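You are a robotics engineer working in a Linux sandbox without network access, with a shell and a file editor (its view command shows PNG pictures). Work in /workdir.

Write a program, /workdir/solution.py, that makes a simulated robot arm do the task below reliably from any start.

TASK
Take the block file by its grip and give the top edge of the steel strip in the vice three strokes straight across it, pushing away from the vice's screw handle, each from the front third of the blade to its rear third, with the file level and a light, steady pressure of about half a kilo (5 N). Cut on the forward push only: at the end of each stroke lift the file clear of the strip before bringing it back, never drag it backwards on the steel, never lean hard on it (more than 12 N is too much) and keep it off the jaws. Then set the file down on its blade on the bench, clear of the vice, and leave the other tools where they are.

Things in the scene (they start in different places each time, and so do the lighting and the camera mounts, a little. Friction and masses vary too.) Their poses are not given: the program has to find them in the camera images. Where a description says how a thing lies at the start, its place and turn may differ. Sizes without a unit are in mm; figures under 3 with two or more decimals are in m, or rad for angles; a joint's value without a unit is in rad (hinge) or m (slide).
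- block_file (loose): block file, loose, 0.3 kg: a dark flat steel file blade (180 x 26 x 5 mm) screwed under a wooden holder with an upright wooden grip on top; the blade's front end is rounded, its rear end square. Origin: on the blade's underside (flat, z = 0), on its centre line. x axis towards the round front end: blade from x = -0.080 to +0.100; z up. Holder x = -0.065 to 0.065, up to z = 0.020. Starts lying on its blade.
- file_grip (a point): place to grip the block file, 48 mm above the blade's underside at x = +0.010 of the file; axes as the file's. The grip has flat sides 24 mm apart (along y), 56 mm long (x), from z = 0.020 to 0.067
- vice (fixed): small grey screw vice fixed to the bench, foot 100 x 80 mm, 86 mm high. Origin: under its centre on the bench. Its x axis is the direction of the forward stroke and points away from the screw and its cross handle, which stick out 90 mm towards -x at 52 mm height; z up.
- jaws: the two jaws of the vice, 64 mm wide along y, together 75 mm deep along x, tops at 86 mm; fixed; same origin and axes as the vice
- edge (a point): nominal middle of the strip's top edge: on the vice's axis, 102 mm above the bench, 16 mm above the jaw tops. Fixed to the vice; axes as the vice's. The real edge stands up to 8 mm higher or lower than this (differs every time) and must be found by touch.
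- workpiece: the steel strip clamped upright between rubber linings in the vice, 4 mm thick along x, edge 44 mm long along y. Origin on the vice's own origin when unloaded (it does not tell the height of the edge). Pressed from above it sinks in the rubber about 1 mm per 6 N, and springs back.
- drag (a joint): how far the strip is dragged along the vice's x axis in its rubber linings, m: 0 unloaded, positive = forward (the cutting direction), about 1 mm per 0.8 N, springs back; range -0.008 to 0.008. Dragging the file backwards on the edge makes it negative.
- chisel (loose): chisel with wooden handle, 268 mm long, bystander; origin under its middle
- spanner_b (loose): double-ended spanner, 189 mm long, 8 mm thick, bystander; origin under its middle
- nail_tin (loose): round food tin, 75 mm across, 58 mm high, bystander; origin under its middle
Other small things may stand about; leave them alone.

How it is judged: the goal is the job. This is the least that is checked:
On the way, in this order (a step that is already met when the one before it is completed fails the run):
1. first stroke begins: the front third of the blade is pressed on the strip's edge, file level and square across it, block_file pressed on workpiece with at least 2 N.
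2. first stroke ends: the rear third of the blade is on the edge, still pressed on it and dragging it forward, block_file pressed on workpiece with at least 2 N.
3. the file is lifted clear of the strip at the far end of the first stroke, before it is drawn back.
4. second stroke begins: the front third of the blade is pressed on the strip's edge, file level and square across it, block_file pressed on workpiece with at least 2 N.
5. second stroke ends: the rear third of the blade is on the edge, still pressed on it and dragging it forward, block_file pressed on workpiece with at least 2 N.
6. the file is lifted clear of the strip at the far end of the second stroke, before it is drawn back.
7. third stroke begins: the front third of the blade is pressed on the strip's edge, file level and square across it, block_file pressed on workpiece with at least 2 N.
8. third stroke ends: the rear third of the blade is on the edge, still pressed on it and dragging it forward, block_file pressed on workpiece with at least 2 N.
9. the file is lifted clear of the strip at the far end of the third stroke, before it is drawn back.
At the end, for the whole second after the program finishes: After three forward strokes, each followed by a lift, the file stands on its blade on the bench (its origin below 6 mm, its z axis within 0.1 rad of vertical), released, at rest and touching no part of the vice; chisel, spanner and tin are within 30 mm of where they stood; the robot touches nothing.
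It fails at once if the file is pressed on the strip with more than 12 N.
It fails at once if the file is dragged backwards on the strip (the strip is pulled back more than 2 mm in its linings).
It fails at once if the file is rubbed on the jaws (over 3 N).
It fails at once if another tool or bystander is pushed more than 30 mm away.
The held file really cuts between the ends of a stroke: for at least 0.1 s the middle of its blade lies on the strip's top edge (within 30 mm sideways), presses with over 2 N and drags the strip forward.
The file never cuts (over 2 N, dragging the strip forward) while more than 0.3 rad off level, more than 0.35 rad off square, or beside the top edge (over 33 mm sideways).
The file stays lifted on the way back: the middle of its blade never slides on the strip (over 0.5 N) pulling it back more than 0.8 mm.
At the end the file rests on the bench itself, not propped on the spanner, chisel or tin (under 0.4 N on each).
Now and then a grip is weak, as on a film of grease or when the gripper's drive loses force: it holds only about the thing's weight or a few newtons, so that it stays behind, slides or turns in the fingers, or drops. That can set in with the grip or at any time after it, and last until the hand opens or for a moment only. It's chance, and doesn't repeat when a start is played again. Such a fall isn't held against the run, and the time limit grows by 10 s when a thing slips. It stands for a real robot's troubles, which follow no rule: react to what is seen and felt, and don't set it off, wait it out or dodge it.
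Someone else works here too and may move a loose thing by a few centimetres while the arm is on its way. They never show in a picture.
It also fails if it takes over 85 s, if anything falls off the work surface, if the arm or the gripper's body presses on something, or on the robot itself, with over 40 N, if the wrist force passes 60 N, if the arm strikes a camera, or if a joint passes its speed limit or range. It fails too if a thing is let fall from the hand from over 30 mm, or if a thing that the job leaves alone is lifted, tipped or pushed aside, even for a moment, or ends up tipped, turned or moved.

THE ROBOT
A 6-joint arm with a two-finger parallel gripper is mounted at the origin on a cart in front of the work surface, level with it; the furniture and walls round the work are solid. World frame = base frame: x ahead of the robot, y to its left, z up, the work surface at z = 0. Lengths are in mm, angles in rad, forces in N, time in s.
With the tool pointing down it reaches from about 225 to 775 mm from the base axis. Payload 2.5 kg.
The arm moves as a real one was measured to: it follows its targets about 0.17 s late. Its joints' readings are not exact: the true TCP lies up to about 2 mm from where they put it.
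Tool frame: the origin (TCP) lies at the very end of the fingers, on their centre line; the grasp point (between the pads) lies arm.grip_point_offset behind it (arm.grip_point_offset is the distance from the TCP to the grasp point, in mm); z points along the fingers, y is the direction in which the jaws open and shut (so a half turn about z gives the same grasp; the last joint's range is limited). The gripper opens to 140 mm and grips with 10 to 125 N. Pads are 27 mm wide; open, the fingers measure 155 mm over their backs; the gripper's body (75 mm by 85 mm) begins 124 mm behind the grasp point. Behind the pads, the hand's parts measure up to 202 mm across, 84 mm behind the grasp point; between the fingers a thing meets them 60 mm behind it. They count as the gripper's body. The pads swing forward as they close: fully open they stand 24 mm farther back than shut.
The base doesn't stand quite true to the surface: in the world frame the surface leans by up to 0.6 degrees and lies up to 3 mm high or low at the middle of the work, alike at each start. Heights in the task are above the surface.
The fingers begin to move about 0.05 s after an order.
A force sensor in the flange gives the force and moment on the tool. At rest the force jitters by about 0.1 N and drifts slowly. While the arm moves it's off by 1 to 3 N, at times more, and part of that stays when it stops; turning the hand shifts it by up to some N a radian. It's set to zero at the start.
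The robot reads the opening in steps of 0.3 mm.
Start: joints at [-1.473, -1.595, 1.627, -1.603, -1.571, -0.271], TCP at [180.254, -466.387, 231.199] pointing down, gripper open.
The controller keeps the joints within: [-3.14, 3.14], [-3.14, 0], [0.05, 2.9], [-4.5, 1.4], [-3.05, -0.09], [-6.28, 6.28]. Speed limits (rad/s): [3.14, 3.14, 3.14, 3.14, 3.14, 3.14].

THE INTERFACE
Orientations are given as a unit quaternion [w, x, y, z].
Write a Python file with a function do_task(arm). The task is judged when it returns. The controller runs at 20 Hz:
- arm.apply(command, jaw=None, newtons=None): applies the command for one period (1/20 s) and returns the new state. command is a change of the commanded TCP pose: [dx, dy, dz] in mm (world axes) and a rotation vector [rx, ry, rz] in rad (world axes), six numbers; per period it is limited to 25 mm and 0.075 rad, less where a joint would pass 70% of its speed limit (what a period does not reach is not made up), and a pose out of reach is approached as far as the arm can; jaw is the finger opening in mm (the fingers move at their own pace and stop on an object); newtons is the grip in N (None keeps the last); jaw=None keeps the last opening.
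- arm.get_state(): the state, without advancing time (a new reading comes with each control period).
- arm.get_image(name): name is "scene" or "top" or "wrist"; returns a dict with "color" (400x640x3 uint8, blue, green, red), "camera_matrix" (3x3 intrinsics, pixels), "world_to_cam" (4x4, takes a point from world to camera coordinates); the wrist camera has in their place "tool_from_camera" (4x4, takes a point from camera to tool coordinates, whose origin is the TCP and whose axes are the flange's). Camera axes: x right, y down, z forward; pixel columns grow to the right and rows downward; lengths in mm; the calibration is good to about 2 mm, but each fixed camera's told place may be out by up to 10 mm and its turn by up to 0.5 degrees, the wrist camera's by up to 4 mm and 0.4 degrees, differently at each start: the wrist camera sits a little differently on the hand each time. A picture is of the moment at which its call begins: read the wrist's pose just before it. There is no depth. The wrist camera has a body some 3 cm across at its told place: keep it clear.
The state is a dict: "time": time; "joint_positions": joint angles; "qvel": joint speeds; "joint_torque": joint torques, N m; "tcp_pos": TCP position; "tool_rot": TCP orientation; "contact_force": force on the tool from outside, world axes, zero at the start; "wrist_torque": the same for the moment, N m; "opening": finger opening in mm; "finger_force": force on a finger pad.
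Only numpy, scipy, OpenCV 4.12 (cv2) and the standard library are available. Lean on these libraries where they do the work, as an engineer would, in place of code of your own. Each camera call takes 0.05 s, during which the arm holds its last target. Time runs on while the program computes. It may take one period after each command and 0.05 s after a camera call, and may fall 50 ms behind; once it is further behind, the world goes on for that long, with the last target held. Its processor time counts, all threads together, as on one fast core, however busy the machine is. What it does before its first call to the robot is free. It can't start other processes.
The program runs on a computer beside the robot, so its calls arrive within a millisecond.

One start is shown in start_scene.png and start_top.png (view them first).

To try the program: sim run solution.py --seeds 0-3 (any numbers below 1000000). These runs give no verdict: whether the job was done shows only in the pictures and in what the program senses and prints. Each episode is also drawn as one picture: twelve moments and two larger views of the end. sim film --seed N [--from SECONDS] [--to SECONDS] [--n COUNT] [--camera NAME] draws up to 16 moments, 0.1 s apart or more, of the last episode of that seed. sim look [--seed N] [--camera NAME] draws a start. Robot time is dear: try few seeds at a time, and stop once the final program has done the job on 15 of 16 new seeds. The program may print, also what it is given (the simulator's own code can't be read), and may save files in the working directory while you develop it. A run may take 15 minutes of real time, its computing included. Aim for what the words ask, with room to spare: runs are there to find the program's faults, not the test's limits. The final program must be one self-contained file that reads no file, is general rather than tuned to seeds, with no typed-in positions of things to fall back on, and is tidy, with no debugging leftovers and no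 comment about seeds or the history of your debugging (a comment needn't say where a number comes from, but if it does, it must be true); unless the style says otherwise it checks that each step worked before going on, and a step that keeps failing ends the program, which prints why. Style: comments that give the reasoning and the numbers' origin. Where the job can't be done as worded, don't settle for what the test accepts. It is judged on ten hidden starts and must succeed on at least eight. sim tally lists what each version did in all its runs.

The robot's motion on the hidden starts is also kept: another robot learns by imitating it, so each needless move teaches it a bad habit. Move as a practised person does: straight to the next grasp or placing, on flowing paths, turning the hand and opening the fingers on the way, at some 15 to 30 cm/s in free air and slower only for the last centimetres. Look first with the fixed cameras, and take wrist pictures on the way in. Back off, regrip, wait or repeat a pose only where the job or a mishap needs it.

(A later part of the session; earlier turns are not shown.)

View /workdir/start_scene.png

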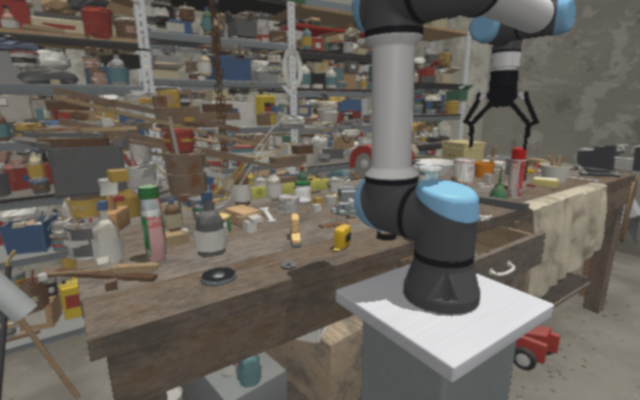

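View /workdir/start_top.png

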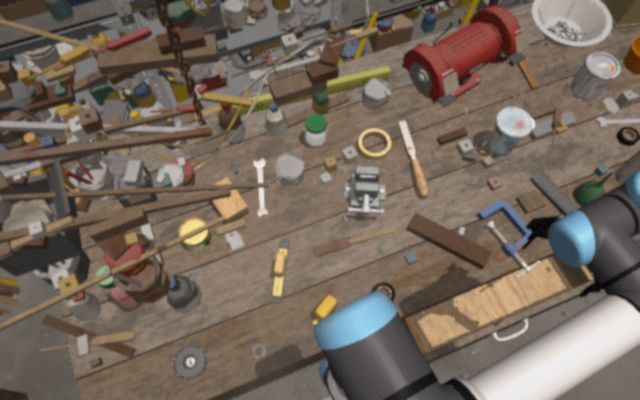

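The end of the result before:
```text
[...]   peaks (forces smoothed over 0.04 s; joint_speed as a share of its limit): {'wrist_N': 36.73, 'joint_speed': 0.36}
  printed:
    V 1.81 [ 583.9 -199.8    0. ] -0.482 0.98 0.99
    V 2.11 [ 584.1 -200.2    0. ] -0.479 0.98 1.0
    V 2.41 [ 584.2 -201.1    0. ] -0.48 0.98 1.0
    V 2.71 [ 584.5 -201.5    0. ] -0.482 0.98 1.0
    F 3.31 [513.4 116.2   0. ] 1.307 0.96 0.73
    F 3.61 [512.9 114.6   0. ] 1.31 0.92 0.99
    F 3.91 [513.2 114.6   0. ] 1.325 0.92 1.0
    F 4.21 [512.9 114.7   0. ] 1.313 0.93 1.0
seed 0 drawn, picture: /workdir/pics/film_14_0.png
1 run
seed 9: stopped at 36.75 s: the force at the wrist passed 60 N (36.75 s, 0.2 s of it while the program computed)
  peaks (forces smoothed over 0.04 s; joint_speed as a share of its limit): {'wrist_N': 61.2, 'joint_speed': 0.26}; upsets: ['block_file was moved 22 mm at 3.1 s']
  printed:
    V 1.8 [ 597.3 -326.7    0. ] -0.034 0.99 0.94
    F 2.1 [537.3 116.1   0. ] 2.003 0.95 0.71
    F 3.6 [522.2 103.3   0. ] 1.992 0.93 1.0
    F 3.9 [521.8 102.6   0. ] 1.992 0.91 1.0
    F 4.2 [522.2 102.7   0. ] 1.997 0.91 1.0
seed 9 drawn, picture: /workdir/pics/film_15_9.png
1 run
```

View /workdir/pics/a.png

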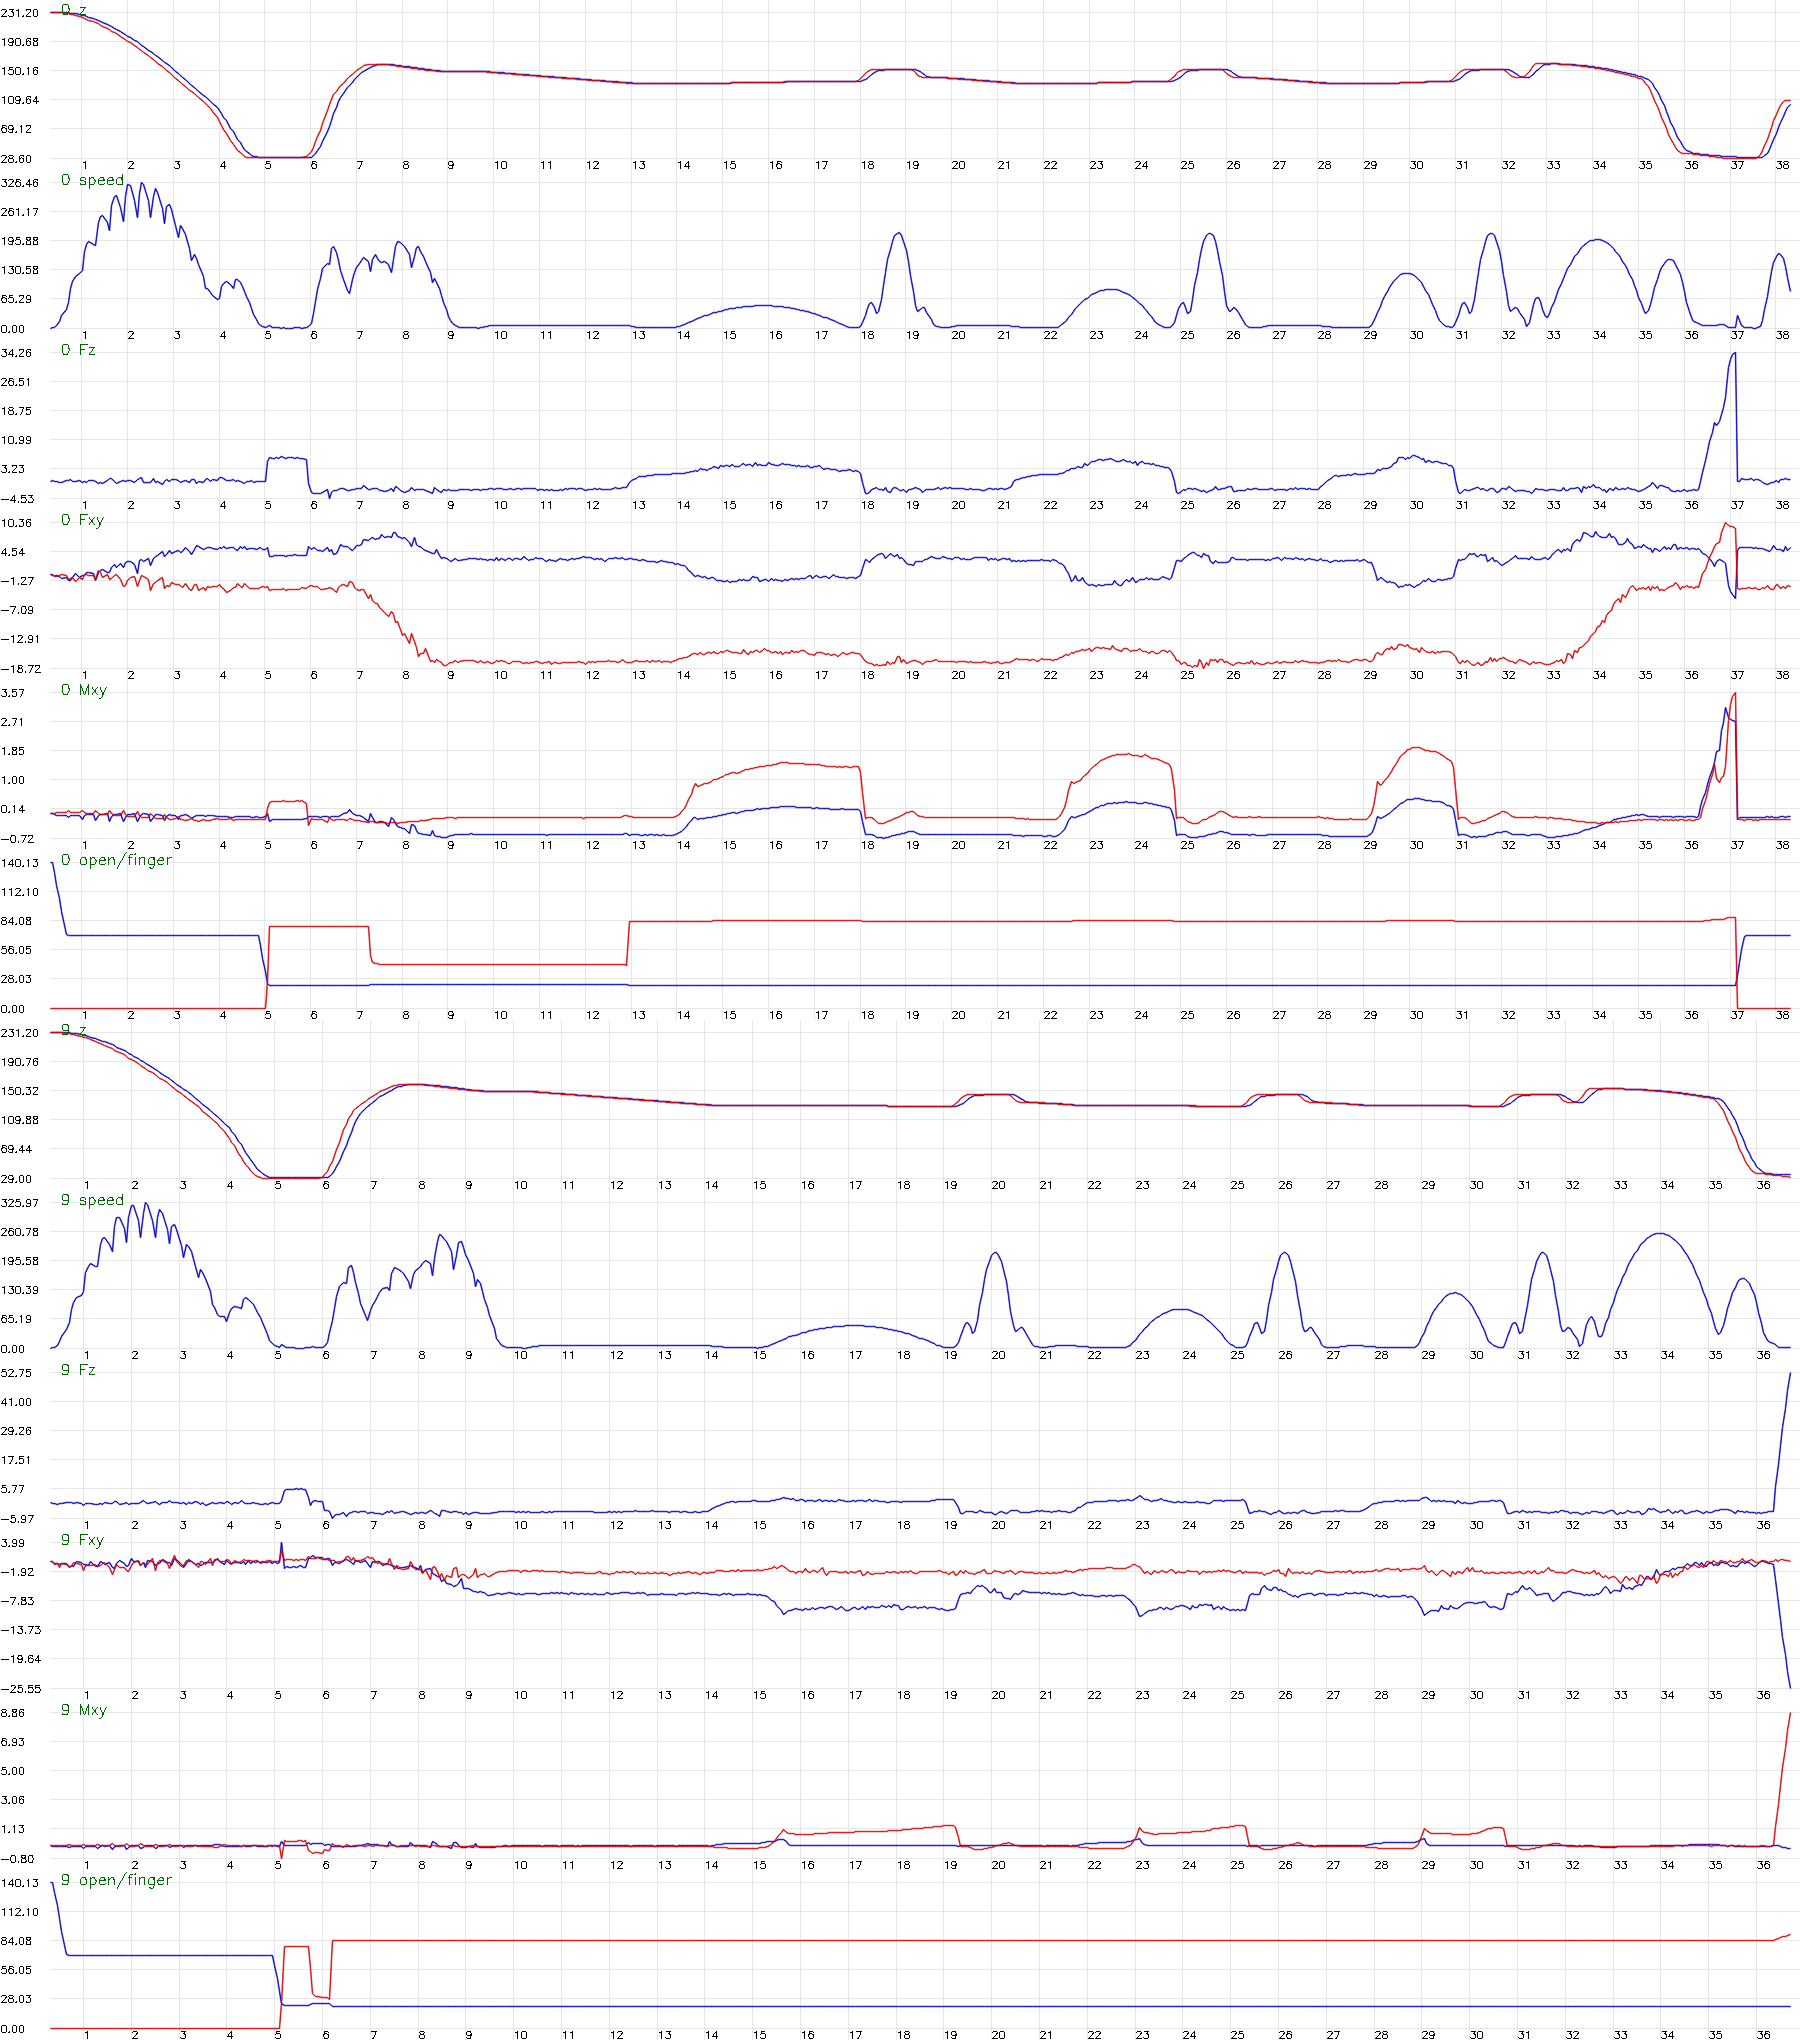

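```bash
cd /workdir; cat > dev/tab.py <<'E'
import sys,pickle,numpy as np
np.set_printoptions(precision=2,suppress=True,linewidth=200,floatmode='fixed')
log,pics=pickle.load(open(f'/workdir/data/run{sys.argv[1]}.pkl','rb'))
k=int(sys.argv[4]) if len(sys.argv)>4 else 1
for s,c,j in [l for l in log if float(sys.argv[2])<=l[0]['time']<=float(sys.argv[3])][::k]: print('%.2f'%s['time'],s['tcp_pos'],'%.2f'%c[2],s['contact_force'],s['wrist_torque'],'%.1f %.1f'%(s['opening'],s['finger_force']),j)
E
python3 dev/tab.py 0 4.7 6.2 2;python3 dev/tab.py 0 7.1 7.6; python3 dev/tab.py 0 12.5 13.4; python3 dev/tab.py 0 13.5 18.3 4; python3 dev/tab.py 0 19.5 25 4; echo; python3 dev/tab.py 9 4.9 6.5;python3 dev/tab.py 9 13.7 19.5 4; python3 dev/tab.py 9 36 37
cat > dev/pics.py <<'E'
import sys,pickle,numpy as np,cv2
out=[]
for sd in sys.argv[1].split(','):
  log,pics=pickle.load(open(f'/workdir/data/run{sd}.pkl','rb'))
  for n,s,im in [p for p in pics if float(sys.argv[2])<=p[1]['time']<=float(sys.argv[3])][::int(sys.argv[4]) if len(sys.argv)>4 else 1]:
    c=im['color'].copy();cv2.putText(c,'%s %.2f'%(sd,s['time']),(5,20),0,.7,(0,255,255),2);out.append(c)
while len(out)%3: out.append(out[0]*0)
cv2.imwrite('/workdir/pics/b.png',np.vstack([np.hstack(out[i:i+3]) for i in range(0,len(out),3)]))
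E
python3 dev/pics.py 0,9 4.1 33 2
```

View /workdir/pics/b.png

```text
4.71 [515.41 124.38  32.52] 29.00 [ 5.15 -2.93  0.25] [-0.10 -0.19  0.01] 69.9 0.0 70
4.81 [515.32 124.40  30.12] 29.00 [ 4.89 -2.98 -0.12] [-0.09 -0.17  0.00] 69.9 0.0 70
4.91 [515.36 124.40  29.34] 29.00 [ 5.41 -2.79 -0.25] [-0.10 -0.18  0.00] 60.2 0.0 0
5.01 [515.38 124.40  29.10] 29.00 [ 5.08 -2.79 -0.07] [-0.09 -0.17  0.00] 35.3 0.0 0
5.11 [515.65 124.38  29.38] 29.00 [ 3.64 -3.32  6.18] [-0.22  0.33  0.03] 21.8 78.4 0
5.21 [515.65 124.38  29.38] 29.00 [ 3.79 -3.13  5.92] [-0.18  0.36  0.03] 21.8 78.4 0
5.31 [515.65 124.38  29.38] 29.00 [ 3.72 -3.17  5.94] [-0.18  0.35  0.03] 21.8 78.4 0
5.41 [515.64 124.38  29.37] 29.00 [ 3.71 -3.06  6.11] [-0.17  0.37  0.02] 21.8 78.4 0
5.51 [515.64 124.38  29.37] 29.00 [ 3.73 -3.15  6.24] [-0.18  0.36  0.03] 21.8 78.4 0
5.61 [515.64 124.38  29.37] 29.00 [ 3.85 -3.08  6.26] [-0.17  0.36  0.03] 21.8 78.4 0
5.71 [515.64 124.38  29.38] 29.00 [ 3.82 -3.19  6.19] [-0.18  0.37  0.02] 21.8 78.4 0
5.81 [515.64 124.38  29.37] 29.00 [ 3.84 -2.83  6.00] [-0.18  0.37  0.04] 21.8 78.4 0
5.96 [515.54 124.40  29.46] 33.03 [ 5.54 -2.67 -0.64] [-0.10 -0.36  0.03] 21.8 77.9 0
6.06 [515.03 124.41  31.48] 43.69 [ 5.33 -2.58 -3.44] [-0.09 -0.17  0.00] 21.8 78.0 0
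6.16 [515.03 124.41  38.78] 58.84 [ 4.78 -2.58 -3.36] [-0.08 -0.17 -0.00] 21.8 78.0 0
7.11 [517.22  91.92 146.69] 154.73 [ 6.02 -3.17 -2.00] [-0.08 -0.22  0.01] 21.8 78.0 0
7.16 [517.64  84.55 149.29] 156.38 [ 7.00 -3.09 -1.08] [-0.11 -0.24  0.01] 21.8 78.0 0
7.26 [518.44  70.27 153.43] 158.02 [ 6.73 -4.88 -2.36] [-0.24 -0.26  0.02] 21.8 78.1 0
7.31 [518.72  64.09 154.84] 158.96 [ 7.17 -4.15 -2.34] [-0.00 -0.22  0.03] 22.5 49.9 0
7.36 [519.12  56.60 156.14] 158.99 [ 7.45 -5.36 -1.90] [-0.13 -0.24  0.03] 22.8 43.3 0
7.41 [519.60  48.51 157.19] 158.93 [ 6.92 -5.87 -1.94] [-0.26 -0.27  0.02] 22.8 42.4 0
7.46 [520.02  40.74 157.86] 158.81 [ 7.23 -5.89 -1.97] [-0.27 -0.27  0.04] 22.8 42.2 0
7.51 [520.40  33.30 158.22] 158.64 [ 7.25 -6.69 -2.66] [-0.24 -0.27  0.04] 22.8 42.2 0
7.56 [520.79  25.94 158.38] 158.42 [ 8.01 -7.13 -2.46] [-0.24 -0.28  0.04] 22.8 42.2 0
12.51 [ 531.25 -173.57  135.07] 134.50 [  3.26 -17.30  -2.25] [-0.61 -0.12  0.14] 22.8 42.2 0
12.56 [ 531.25 -173.58  134.82] 134.25 [  3.12 -17.47  -2.18] [-0.61 -0.12  0.14] 22.8 42.2 0
12.61 [ 531.25 -173.57  134.57] 134.00 [  3.19 -17.54  -2.08] [-0.61 -0.13  0.14] 22.8 42.2 0
12.66 [ 531.25 -173.58  134.32] 133.75 [  3.47 -17.49  -1.84] [-0.62 -0.12  0.14] 22.8 42.2 0
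12.71 [ 531.25 -173.57  134.08] 133.50 [  3.25 -17.62  -2.10] [-0.60 -0.12  0.14] 22.8 42.2 0
12.76 [ 531.25 -173.58  133.82] 133.25 [  3.15 -17.58  -1.95] [-0.61 -0.13  0.13] 22.8 42.2 0
12.81 [ 531.26 -173.58  133.58] 133.00 [  3.37 -17.04  -1.80] [-0.61 -0.09  0.14] 22.8 42.2 0
12.86 [ 531.25 -173.58  133.34] 132.75 [  2.93 -17.54  -1.78] [-0.59 -0.05  0.14] 22.8 41.8 0
12.91 [ 531.25 -173.58  133.10] 132.50 [  2.92 -17.69  -1.73] [-0.58 -0.05  0.14] 22.8 41.0 0
12.96 [ 531.28 -173.59  132.87] 132.25 [  3.14 -17.75  -0.45] [-0.63 -0.10  0.14] 21.5 82.9 0
13.01 [ 531.33 -173.62  132.70] 132.25 [  3.14 -17.78   0.13] [-0.61 -0.09  0.14] 21.5 82.9 0
13.06 [ 531.36 -173.64  132.56] 132.24 [  2.94 -17.58   0.42] [-0.62 -0.12  0.14] 21.5 83.0 0
13.11 [ 531.39 -173.66  132.46] 132.21 [  2.92 -17.37   0.74] [-0.62 -0.12  0.13] 21.5 83.0 0
13.16 [ 531.41 -173.67  132.40] 132.18 [  2.79 -17.57   1.10] [-0.62 -0.12  0.14] 21.5 83.1 0
13.21 [ 531.43 -173.68  132.37] 132.16 [  2.84 -17.52   1.23] [-0.63 -0.12  0.13] 21.5 83.2 0
13.26 [ 531.43 -173.68  132.33] 132.15 [  2.90 -17.53   1.26] [-0.64 -0.12  0.14] 21.5 83.3 0
13.31 [ 531.44 -173.69  132.31] 132.13 [  2.80 -17.48   1.32] [-0.62 -0.11  0.15] 21.5 83.3 0
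13.36 [ 531.44 -173.69  132.29] 132.11 [  2.55 -17.39   1.38] [-0.63 -0.11  0.15] 21.5 83.3 0
13.51 [ 531.45 -173.70  132.25] 132.07 [  2.58 -17.42   1.67] [-0.63 -0.12  0.14] 21.5 83.3 0
13.71 [ 531.47 -173.70  132.22] 132.05 [  2.57 -17.57   1.83] [-0.62 -0.12  0.13] 21.5 83.3 0
13.91 [ 531.48 -173.71  132.20] 132.03 [  2.46 -17.46   1.98] [-0.63 -0.12  0.14] 21.5 83.3 0
14.11 [ 532.08 -173.98  132.19] 132.05 [  1.85 -16.86   2.09] [-0.52  0.06  0.15] 21.5 83.3 0
14.31 [ 534.06 -175.01  132.16] 132.07 [  0.30 -16.07   2.58] [-0.21  0.57  0.13] 21.5 83.4 0
14.51 [ 537.61 -176.89  132.18] 132.12 [ -0.34 -15.78   3.32] [-0.15  0.82  0.12] 21.5 83.5 0
14.71 [ 542.58 -179.50  132.28] 132.22 [ -0.76 -15.81   3.18] [-0.11  0.92  0.11] 21.5 83.5 0
14.91 [ 548.69 -182.70  132.41] 132.39 [ -1.23 -15.93   3.34] [-0.06  1.04  0.14] 21.5 83.5 0
15.11 [ 555.74 -186.39  132.59] 132.59 [ -1.25 -15.31   4.23] [-0.00  1.15  0.14] 21.5 83.6 0
15.31 [ 563.54 -190.48  132.79] 132.80 [ -1.33 -15.67   3.77] [0.02 1.17 0.11] 21.5 83.6 0
15.51 [ 571.87 -194.84  133.01] 133.04 [ -1.24 -15.70   4.22] [0.08 1.29 0.13] 21.5 83.6 0
15.71 [ 580.54 -199.38  133.26] 133.26 [ -0.69 -15.25   4.93] [0.11 1.34 0.12] 21.5 83.6 0
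15.91 [ 589.35 -203.98  133.50] 133.53 [ -1.08 -14.90   4.01] [0.15 1.39 0.13] 21.5 83.6 0
16.11 [ 598.09 -208.56  133.74] 133.78 [ -1.18 -15.64   4.43] [0.17 1.43 0.14] 21.5 83.6 0
16.31 [ 606.56 -213.00  134.00] 134.03 [ -1.34 -16.04   4.54] [0.21 1.51 0.13] 21.5 83.6 0
16.51 [ 614.58 -217.20  134.22] 134.27 [ -0.73 -15.26   4.16] [0.20 1.48 0.13] 21.5 83.6 0
16.71 [ 621.93 -221.04  134.42] 134.45 [ -0.77 -15.23   3.96] [0.19 1.47 0.14] 21.5 83.6 0
16.91 [ 628.40 -224.43  134.58] 134.62 [ -0.23 -16.07   3.66] [0.17 1.43 0.14] 21.5 83.6 0
17.11 [ 633.80 -227.25  134.71] 134.76 [ -0.52 -15.66   4.15] [0.16 1.42 0.14] 21.5 83.6 0
17.31 [ 637.93 -229.42  134.84] 134.86 [ -0.76 -15.98   3.19] [0.14 1.39 0.14] 21.5 83.6 0
17.51 [ 640.58 -230.81  134.91] 134.91 [ -0.33 -16.55   2.82] [0.12 1.36 0.14] 21.5 83.6 0
17.71 [ 641.62 -231.35  134.94] 134.93 [ -0.74 -16.19   2.71] [0.13 1.37 0.14] 21.5 83.6 0
17.91 [ 641.76 -231.42  134.97] 134.94 [ -0.70 -15.87   2.67] [0.14 1.38 0.13] 21.5 83.6 0
18.11 [ 642.00 -231.54  137.08] 145.73 [  2.95 -17.59  -3.31] [-0.62 -0.15  0.14] 21.5 83.0 0
19.56 [ 531.26 -173.57  140.54] 139.94 [  3.54 -17.57  -2.14] [-0.61 -0.12  0.14] 21.5 83.0 0
19.76 [ 531.25 -173.57  139.80] 139.94 [  3.29 -17.44  -2.17] [-0.61 -0.12  0.14] 21.5 83.0 0
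19.96 [ 531.26 -173.58  139.59] 139.19 [  3.20 -17.48  -1.66] [-0.61 -0.11  0.14] 21.5 83.0 0
20.16 [ 531.25 -173.58  138.74] 138.19 [  3.37 -17.49  -2.03] [-0.61 -0.12  0.14] 21.5 83.0 0
20.36 [ 531.25 -173.57  137.76] 137.19 [  2.97 -17.66  -2.21] [-0.62 -0.11  0.14] 21.5 83.0 0
20.56 [ 531.25 -173.58  136.77] 136.19 [  3.43 -17.79  -2.20] [-0.61 -0.12  0.15] 21.5 83.0 0
20.76 [ 531.25 -173.57  135.77] 135.19 [  3.39 -17.68  -2.17] [-0.62 -0.11  0.14] 21.5 83.0 0
20.96 [ 531.25 -173.57  134.77] 134.19 [  3.23 -17.68  -2.11] [-0.61 -0.12  0.14] 21.5 83.0 0
21.16 [ 531.25 -173.57  133.77] 133.19 [  3.10 -17.77  -2.15] [-0.61 -0.11  0.14] 21.5 83.0 0
21.36 [ 531.31 -173.61  132.86] 132.19 [  2.86 -17.41  -0.22] [-0.64 -0.12  0.14] 21.5 83.0 0
21.56 [ 531.43 -173.69  132.39] 132.14 [  2.78 -17.21   1.04] [-0.66 -0.16  0.13] 21.5 83.1 0
21.76 [ 531.47 -173.71  132.26] 132.02 [  2.72 -17.08   1.43] [-0.65 -0.17  0.14] 21.5 83.3 0
21.96 [ 531.49 -173.72  132.19] 131.97 [  2.99 -16.98   1.67] [-0.66 -0.17  0.13] 21.5 83.3 0
22.16 [ 531.50 -173.72  132.15] 131.95 [  2.62 -17.10   1.82] [-0.65 -0.17  0.13] 21.5 83.3 0
22.36 [ 531.66 -173.79  132.13] 131.92 [  2.28 -16.77   2.10] [-0.61 -0.08  0.13] 21.5 83.3 0
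22.56 [ 534.29 -175.14  132.08] 131.96 [  0.14 -16.31   2.77] [-0.20  0.68  0.14] 21.5 83.4 0
22.76 [ 541.34 -178.84  132.12] 132.06 [ -1.20 -15.47   3.90] [-0.09  0.94  0.11] 21.5 83.6 0
22.96 [ 552.08 -184.47  132.32] 132.26 [ -1.94 -15.20   4.02] [0.02 1.18 0.13] 21.5 83.7 0
23.16 [ 565.41 -191.46  132.61] 132.59 [ -2.46 -14.66   5.31] [0.18 1.45 0.11] 21.5 83.7 0
23.36 [ 580.26 -199.23  132.99] 133.01 [ -1.95 -14.88   5.61] [0.26 1.62 0.13] 21.5 83.8 0
23.56 [ 595.56 -207.23  133.40] 133.44 [ -1.24 -14.97   5.55] [0.32 1.71 0.13] 21.5 83.8 0
23.76 [ 610.22 -214.91  133.77] 133.80 [ -1.60 -14.84   5.67] [0.33 1.74 0.13] 21.5 83.7 0
23.96 [ 623.16 -221.69  134.08] 134.14 [ -0.60 -15.26   4.76] [0.32 1.70 0.13] 21.5 83.7 0
24.16 [ 633.32 -227.01  134.40] 134.38 [ -1.05 -15.44   5.19] [0.30 1.68 0.13] 21.5 83.7 0
24.36 [ 639.57 -230.29  134.55] 134.63 [ -0.89 -15.62   4.50] [0.28 1.63 0.13] 21.5 83.7 0
24.56 [ 641.50 -231.29  134.72] 134.78 [ -0.87 -15.44   3.93] [0.23 1.55 0.13] 21.5 83.7 0
24.76 [ 641.74 -231.41  134.87] 135.89 [ -0.94 -15.42   3.37] [0.17 1.44 0.13] 21.5 83.7 0
24.96 [ 642.17 -231.64  139.17] 148.76 [  2.80 -17.41  -3.24] [-0.62 -0.12  0.14] 21.5 83.0 0

4.90 [517.93 111.85  30.10] 29.00 [0.18 0.34 0.05] [ 0.00  0.01 -0.00] 69.9 0.0 70
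4.95 [517.96 111.85  29.61] 29.00 [-0.19  0.08  0.25] [-0.00 -0.01  0.00] 69.9 0.0 0
5.00 [517.98 111.85  29.34] 29.00 [ 0.12  0.10 -0.29] [ 0.01 -0.00  0.00] 60.2 0.0 0
5.05 [518.00 111.84  29.18] 29.00 [-0.16  0.16 -0.02] [-0.01  0.00 -0.00] 47.7 0.0 0
5.10 [518.00 111.85  29.10] 29.00 [-0.04  0.35  0.05] [-0.01  0.00  0.00] 35.3 0.0 0
5.15 [518.39 111.95  29.25] 29.00 [4.16 2.23 1.15] [ 0.32 -0.80  0.07] 23.2 23.9 0
5.20 [518.32 111.87  29.38] 29.00 [-1.20  0.36  5.23] [0.02 0.33 0.08] 21.8 77.9 0
5.25 [518.32 111.86  29.39] 29.00 [-0.77  0.48  5.68] [0.04 0.30 0.07] 21.8 77.9 0
5.30 [518.32 111.86  29.38] 29.00 [-0.93  0.45  5.56] [0.03 0.31 0.07] 21.8 77.9 0
5.35 [518.32 111.86  29.39] 29.00 [-0.94  0.47  5.54] [0.04 0.32 0.08] 21.8 77.9 0
5.40 [518.32 111.86  29.39] 29.00 [-0.86  0.39  5.49] [0.04 0.32 0.07] 21.8 77.9 0
5.45 [518.32 111.86  29.39] 29.00 [-1.01  0.54  5.73] [0.04 0.32 0.08] 21.8 77.9 0
5.50 [518.32 111.86  29.39] 29.00 [-0.89  0.33  5.54] [0.03 0.32 0.08] 21.8 77.9 0
5.55 [518.32 111.86  29.39] 29.00 [-0.65  0.48  5.70] [0.03 0.33 0.08] 21.8 77.9 0
5.60 [518.32 111.86  29.39] 29.00 [-0.93  0.54  5.58] [0.03 0.32 0.08] 21.8 77.9 0
5.65 [518.33 111.86  29.39] 29.00 [-1.03  0.32  5.64] [0.04 0.32 0.08] 21.8 77.9 0
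5.70 [518.37 111.90  29.36] 29.00 [0.90 1.03 2.34] [ 0.21 -0.28  0.01] 21.8 78.6 0
5.75 [518.38 111.90  29.34] 29.00 [ 1.11  0.67 -0.78] [ 0.12 -0.36  0.00] 22.5 56.8 0
5.80 [518.29 111.89  29.21] 29.00 [1.39 0.72 0.66] [ 0.15 -0.47  0.01] 23.2 32.9 0
5.85 [518.29 111.89  29.19] 29.00 [0.98 0.64 0.97] [ 0.14 -0.44  0.01] 23.2 30.1 0
5.90 [518.29 111.89  29.18] 29.00 [1.04 0.93 0.79] [ 0.14 -0.43  0.00] 23.2 29.8 0
6.00 [518.29 111.89  29.19] 30.10 [0.94 0.52 0.73] [ 0.15 -0.48  0.02] 23.2 29.7 0
6.05 [518.16 111.88  29.28] 33.20 [ 0.66  0.43 -2.76] [ 0.03 -0.26  0.01] 23.2 29.4 0
6.10 [517.89 111.87  29.87] 38.01 [ 0.78  0.49 -3.04] [ 0.10 -0.29 -0.01] 23.2 28.9 0
6.15 [517.79 111.89  31.64] 44.26 [ 0.74  0.36 -3.34] [ 0.12 -0.31  0.00] 23.2 27.6 0
6.20 [517.74 111.88  34.74] 51.64 [-0.52  0.28 -5.97] [-0.07  0.14 -0.00] 21.1 83.8 0
6.25 [517.58 111.85  39.10] 59.88 [-0.01  0.30 -5.06] [-0.01  0.03 -0.00] 21.1 83.5 0
6.30 [517.63 111.85  44.82] 68.68 [-0.06 -0.05 -4.71] [-0.02  0.01  0.01] 21.1 83.5 0
6.35 [517.73 111.85  51.63] 77.76 [-0.23  0.21 -4.70] [-0.02 -0.00  0.00] 21.1 83.5 0
6.45 [518.15 111.84  66.35] 95.60 [ 0.37  0.13 -3.74] [-0.02 -0.12 -0.00] 21.1 83.6 0
6.50 [517.84 111.85  73.53] 103.78 [ 0.69  1.02 -5.30] [-0.02  0.10 -0.00] 21.1 83.6 0
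13.70 [ 537.15 -324.54  132.17] 131.75 [-6.20 -2.02 -3.66] [ 0.01 -0.04 -0.11] 21.1 83.7 0
13.90 [ 537.15 -324.54  131.18] 130.75 [-6.23 -2.49 -3.72] [ 0.01 -0.04 -0.12] 21.1 83.7 0
14.10 [ 537.15 -324.54  130.17] 129.75 [-6.38 -2.05 -2.90] [-0.01 -0.05 -0.12] 21.1 83.7 0
14.30 [ 537.28 -324.61  129.44] 129.12 [-6.59 -1.78 -0.80] [ 0.10 -0.11 -0.09] 21.1 83.9 0
14.50 [ 537.36 -324.64  129.17] 129.03 [-6.31 -1.98  0.10] [ 0.16 -0.15 -0.09] 21.1 84.0 0
14.70 [ 537.38 -324.65  129.09] 128.97 [-6.36 -1.59  0.47] [ 0.18 -0.14 -0.08] 21.1 84.0 0
14.90 [ 537.39 -324.66  129.06] 128.95 [-6.32 -1.80  0.86] [ 0.18 -0.15 -0.08] 21.1 84.1 0
15.10 [ 537.39 -324.66  129.05] 128.95 [-6.57 -1.45  0.79] [ 0.19 -0.16 -0.08] 21.1 84.1 0
15.30 [ 537.77 -324.63  129.04] 128.93 [-6.90 -1.49  0.81] [ 0.28 -0.02 -0.07] 21.1 84.1 0
15.50 [ 539.56 -324.71  129.00] 128.94 [-8.72 -1.26  1.41] [ 0.35  0.46 -0.06] 21.1 84.2 0
15.70 [ 543.02 -324.86  129.00] 129.03 [-10.12  -1.33   1.76] [ 0.31  0.90 -0.08] 21.1 84.3 0
15.90 [ 548.36 -325.19  129.11] 129.09 [-9.21 -2.39  1.04] [ 0.04  0.77 -0.12] 21.1 84.3 0
16.10 [ 554.98 -325.42  129.14] 129.10 [-9.25 -1.31  0.86] [ 0.03  0.77 -0.12] 21.1 84.3 0
16.30 [ 562.70 -325.68  129.14] 129.08 [-9.47 -1.67  0.83] [ 0.03  0.80 -0.12] 21.1 84.2 0
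16.50 [ 571.31 -325.98  129.13] 129.07 [-9.27 -2.21  0.98] [ 0.03  0.82 -0.12] 21.1 84.2 0
16.70 [ 580.59 -326.29  129.10] 129.04 [-9.00 -1.96  0.66] [ 0.02  0.86 -0.12] 21.1 84.2 0
16.90 [ 590.30 -326.62  129.06] 129.01 [-9.22 -2.21  0.95] [ 0.03  0.91 -0.12] 21.1 84.2 0
17.10 [ 600.23 -326.95  129.01] 128.95 [-9.06 -2.09  0.88] [ 0.02  0.92 -0.12] 21.1 84.2 0
17.30 [ 610.14 -327.28  128.94] 128.90 [-8.91 -2.69  0.89] [ 0.02  0.95 -0.11] 21.1 84.2 0
17.50 [ 619.80 -327.61  128.86] 128.85 [-8.91 -2.47  0.82] [ 0.04  0.96 -0.12] 21.1 84.2 0
17.70 [ 629.00 -327.91  128.79] 128.77 [-8.67 -2.22  0.62] [ 0.03  0.96 -0.12] 21.1 84.2 0
17.90 [ 637.50 -328.18  128.68] 128.64 [-9.19 -2.10  0.61] [ 0.03  0.99 -0.12] 21.1 84.1 0
18.10 [ 645.06 -328.44  128.55] 128.54 [-9.45 -2.00  0.37] [ 0.03  1.05 -0.12] 21.1 84.1 0
18.30 [ 651.47 -328.65  128.43] 128.43 [-9.00 -1.79  0.79] [ 0.04  1.09 -0.13] 21.1 84.1 0
18.50 [ 656.49 -328.82  128.32] 128.33 [-9.12 -1.88  0.66] [ 0.05  1.15 -0.12] 21.1 84.1 0
18.70 [ 659.91 -328.94  128.22] 128.21 [-9.00 -2.01  0.64] [ 0.05  1.22 -0.12] 21.1 84.1 0
18.90 [ 661.51 -329.02  128.14] 128.16 [-9.41 -1.79  1.44] [ 0.04  1.29 -0.11] 21.1 84.2 0
19.10 [ 661.78 -329.03  128.11] 128.15 [-9.75 -2.45  1.48] [ 0.03  1.32 -0.12] 21.1 84.2 0
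19.30 [ 661.87 -328.95  128.83] 135.27 [-7.56 -2.32 -1.75] [-0.02  0.57 -0.12] 21.1 84.0 0
19.50 [ 662.73 -328.85  137.79] 144.22 [-6.08 -2.19 -3.37] [ 0.01 -0.06 -0.12] 21.1 83.8 0
36.00 [517.75 111.86  45.55] 35.11 [-0.63 -0.01 -4.13] [-0.02 -0.01  0.00] 21.1 83.7 0
36.05 [517.67 111.86  41.55] 35.00 [-0.09 -0.06 -3.90] [-0.01 -0.02 -0.00] 21.1 83.7 0
36.10 [517.61 111.86  38.77] 35.00 [ 0.40  0.03 -4.25] [-0.01  0.00 -0.00] 21.1 83.7 0
36.15 [517.66 111.86  37.03] 34.60 [ 0.15  0.37 -3.83] [-0.01  0.00 -0.01] 21.1 83.7 0
36.20 [517.65 111.86  35.92] 34.20 [ 0.03  0.14 -3.80] [-0.01 -0.01  0.00] 21.1 83.7 0
36.25 [517.68 111.86  35.18] 33.80 [-0.14 -0.08 -3.41] [-0.01 -0.01  0.00] 21.1 83.7 0
36.30 [517.71 111.86  34.60] 33.40 [-0.12  0.03 -3.20] [-0.01 -0.01  0.00] 21.1 83.7 0
36.35 [517.72 111.87  34.10] 33.00 [-0.36  0.17 -3.35] [-0.00 -0.00  0.01] 21.1 83.7 0
36.40 [517.81 111.88  33.77] 32.60 [-3.39  0.52  6.71] [0.05 1.27 0.05] 21.1 84.8 0
36.45 [517.88 111.89  33.70] 32.20 [-8.20  0.15 15.57] [0.00 2.75 0.03] 21.1 85.7 0
36.50 [517.93 111.89  33.64] 31.80 [-11.57   0.55  22.99] [-0.04  3.97  0.03] 21.1 86.6 0
36.55 [517.99 111.89  33.58] 31.40 [-15.24   0.47  30.31] [-0.08  5.20  0.02] 21.1 87.4 0
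36.60 [518.04 111.90  33.52] 31.00 [-18.51   0.29  38.19] [-0.11  6.42  0.02] 21.1 88.2 0
36.65 [518.10 111.90  33.47] 30.60 [-22.12   0.31  45.39] [-0.15  7.62  0.01] 21.1 89.0 0
36.70 [518.16 111.91  33.41] 30.20 [-25.38   0.13  52.75] [-0.19  8.86  0.00] 21.1 89.8 0
```

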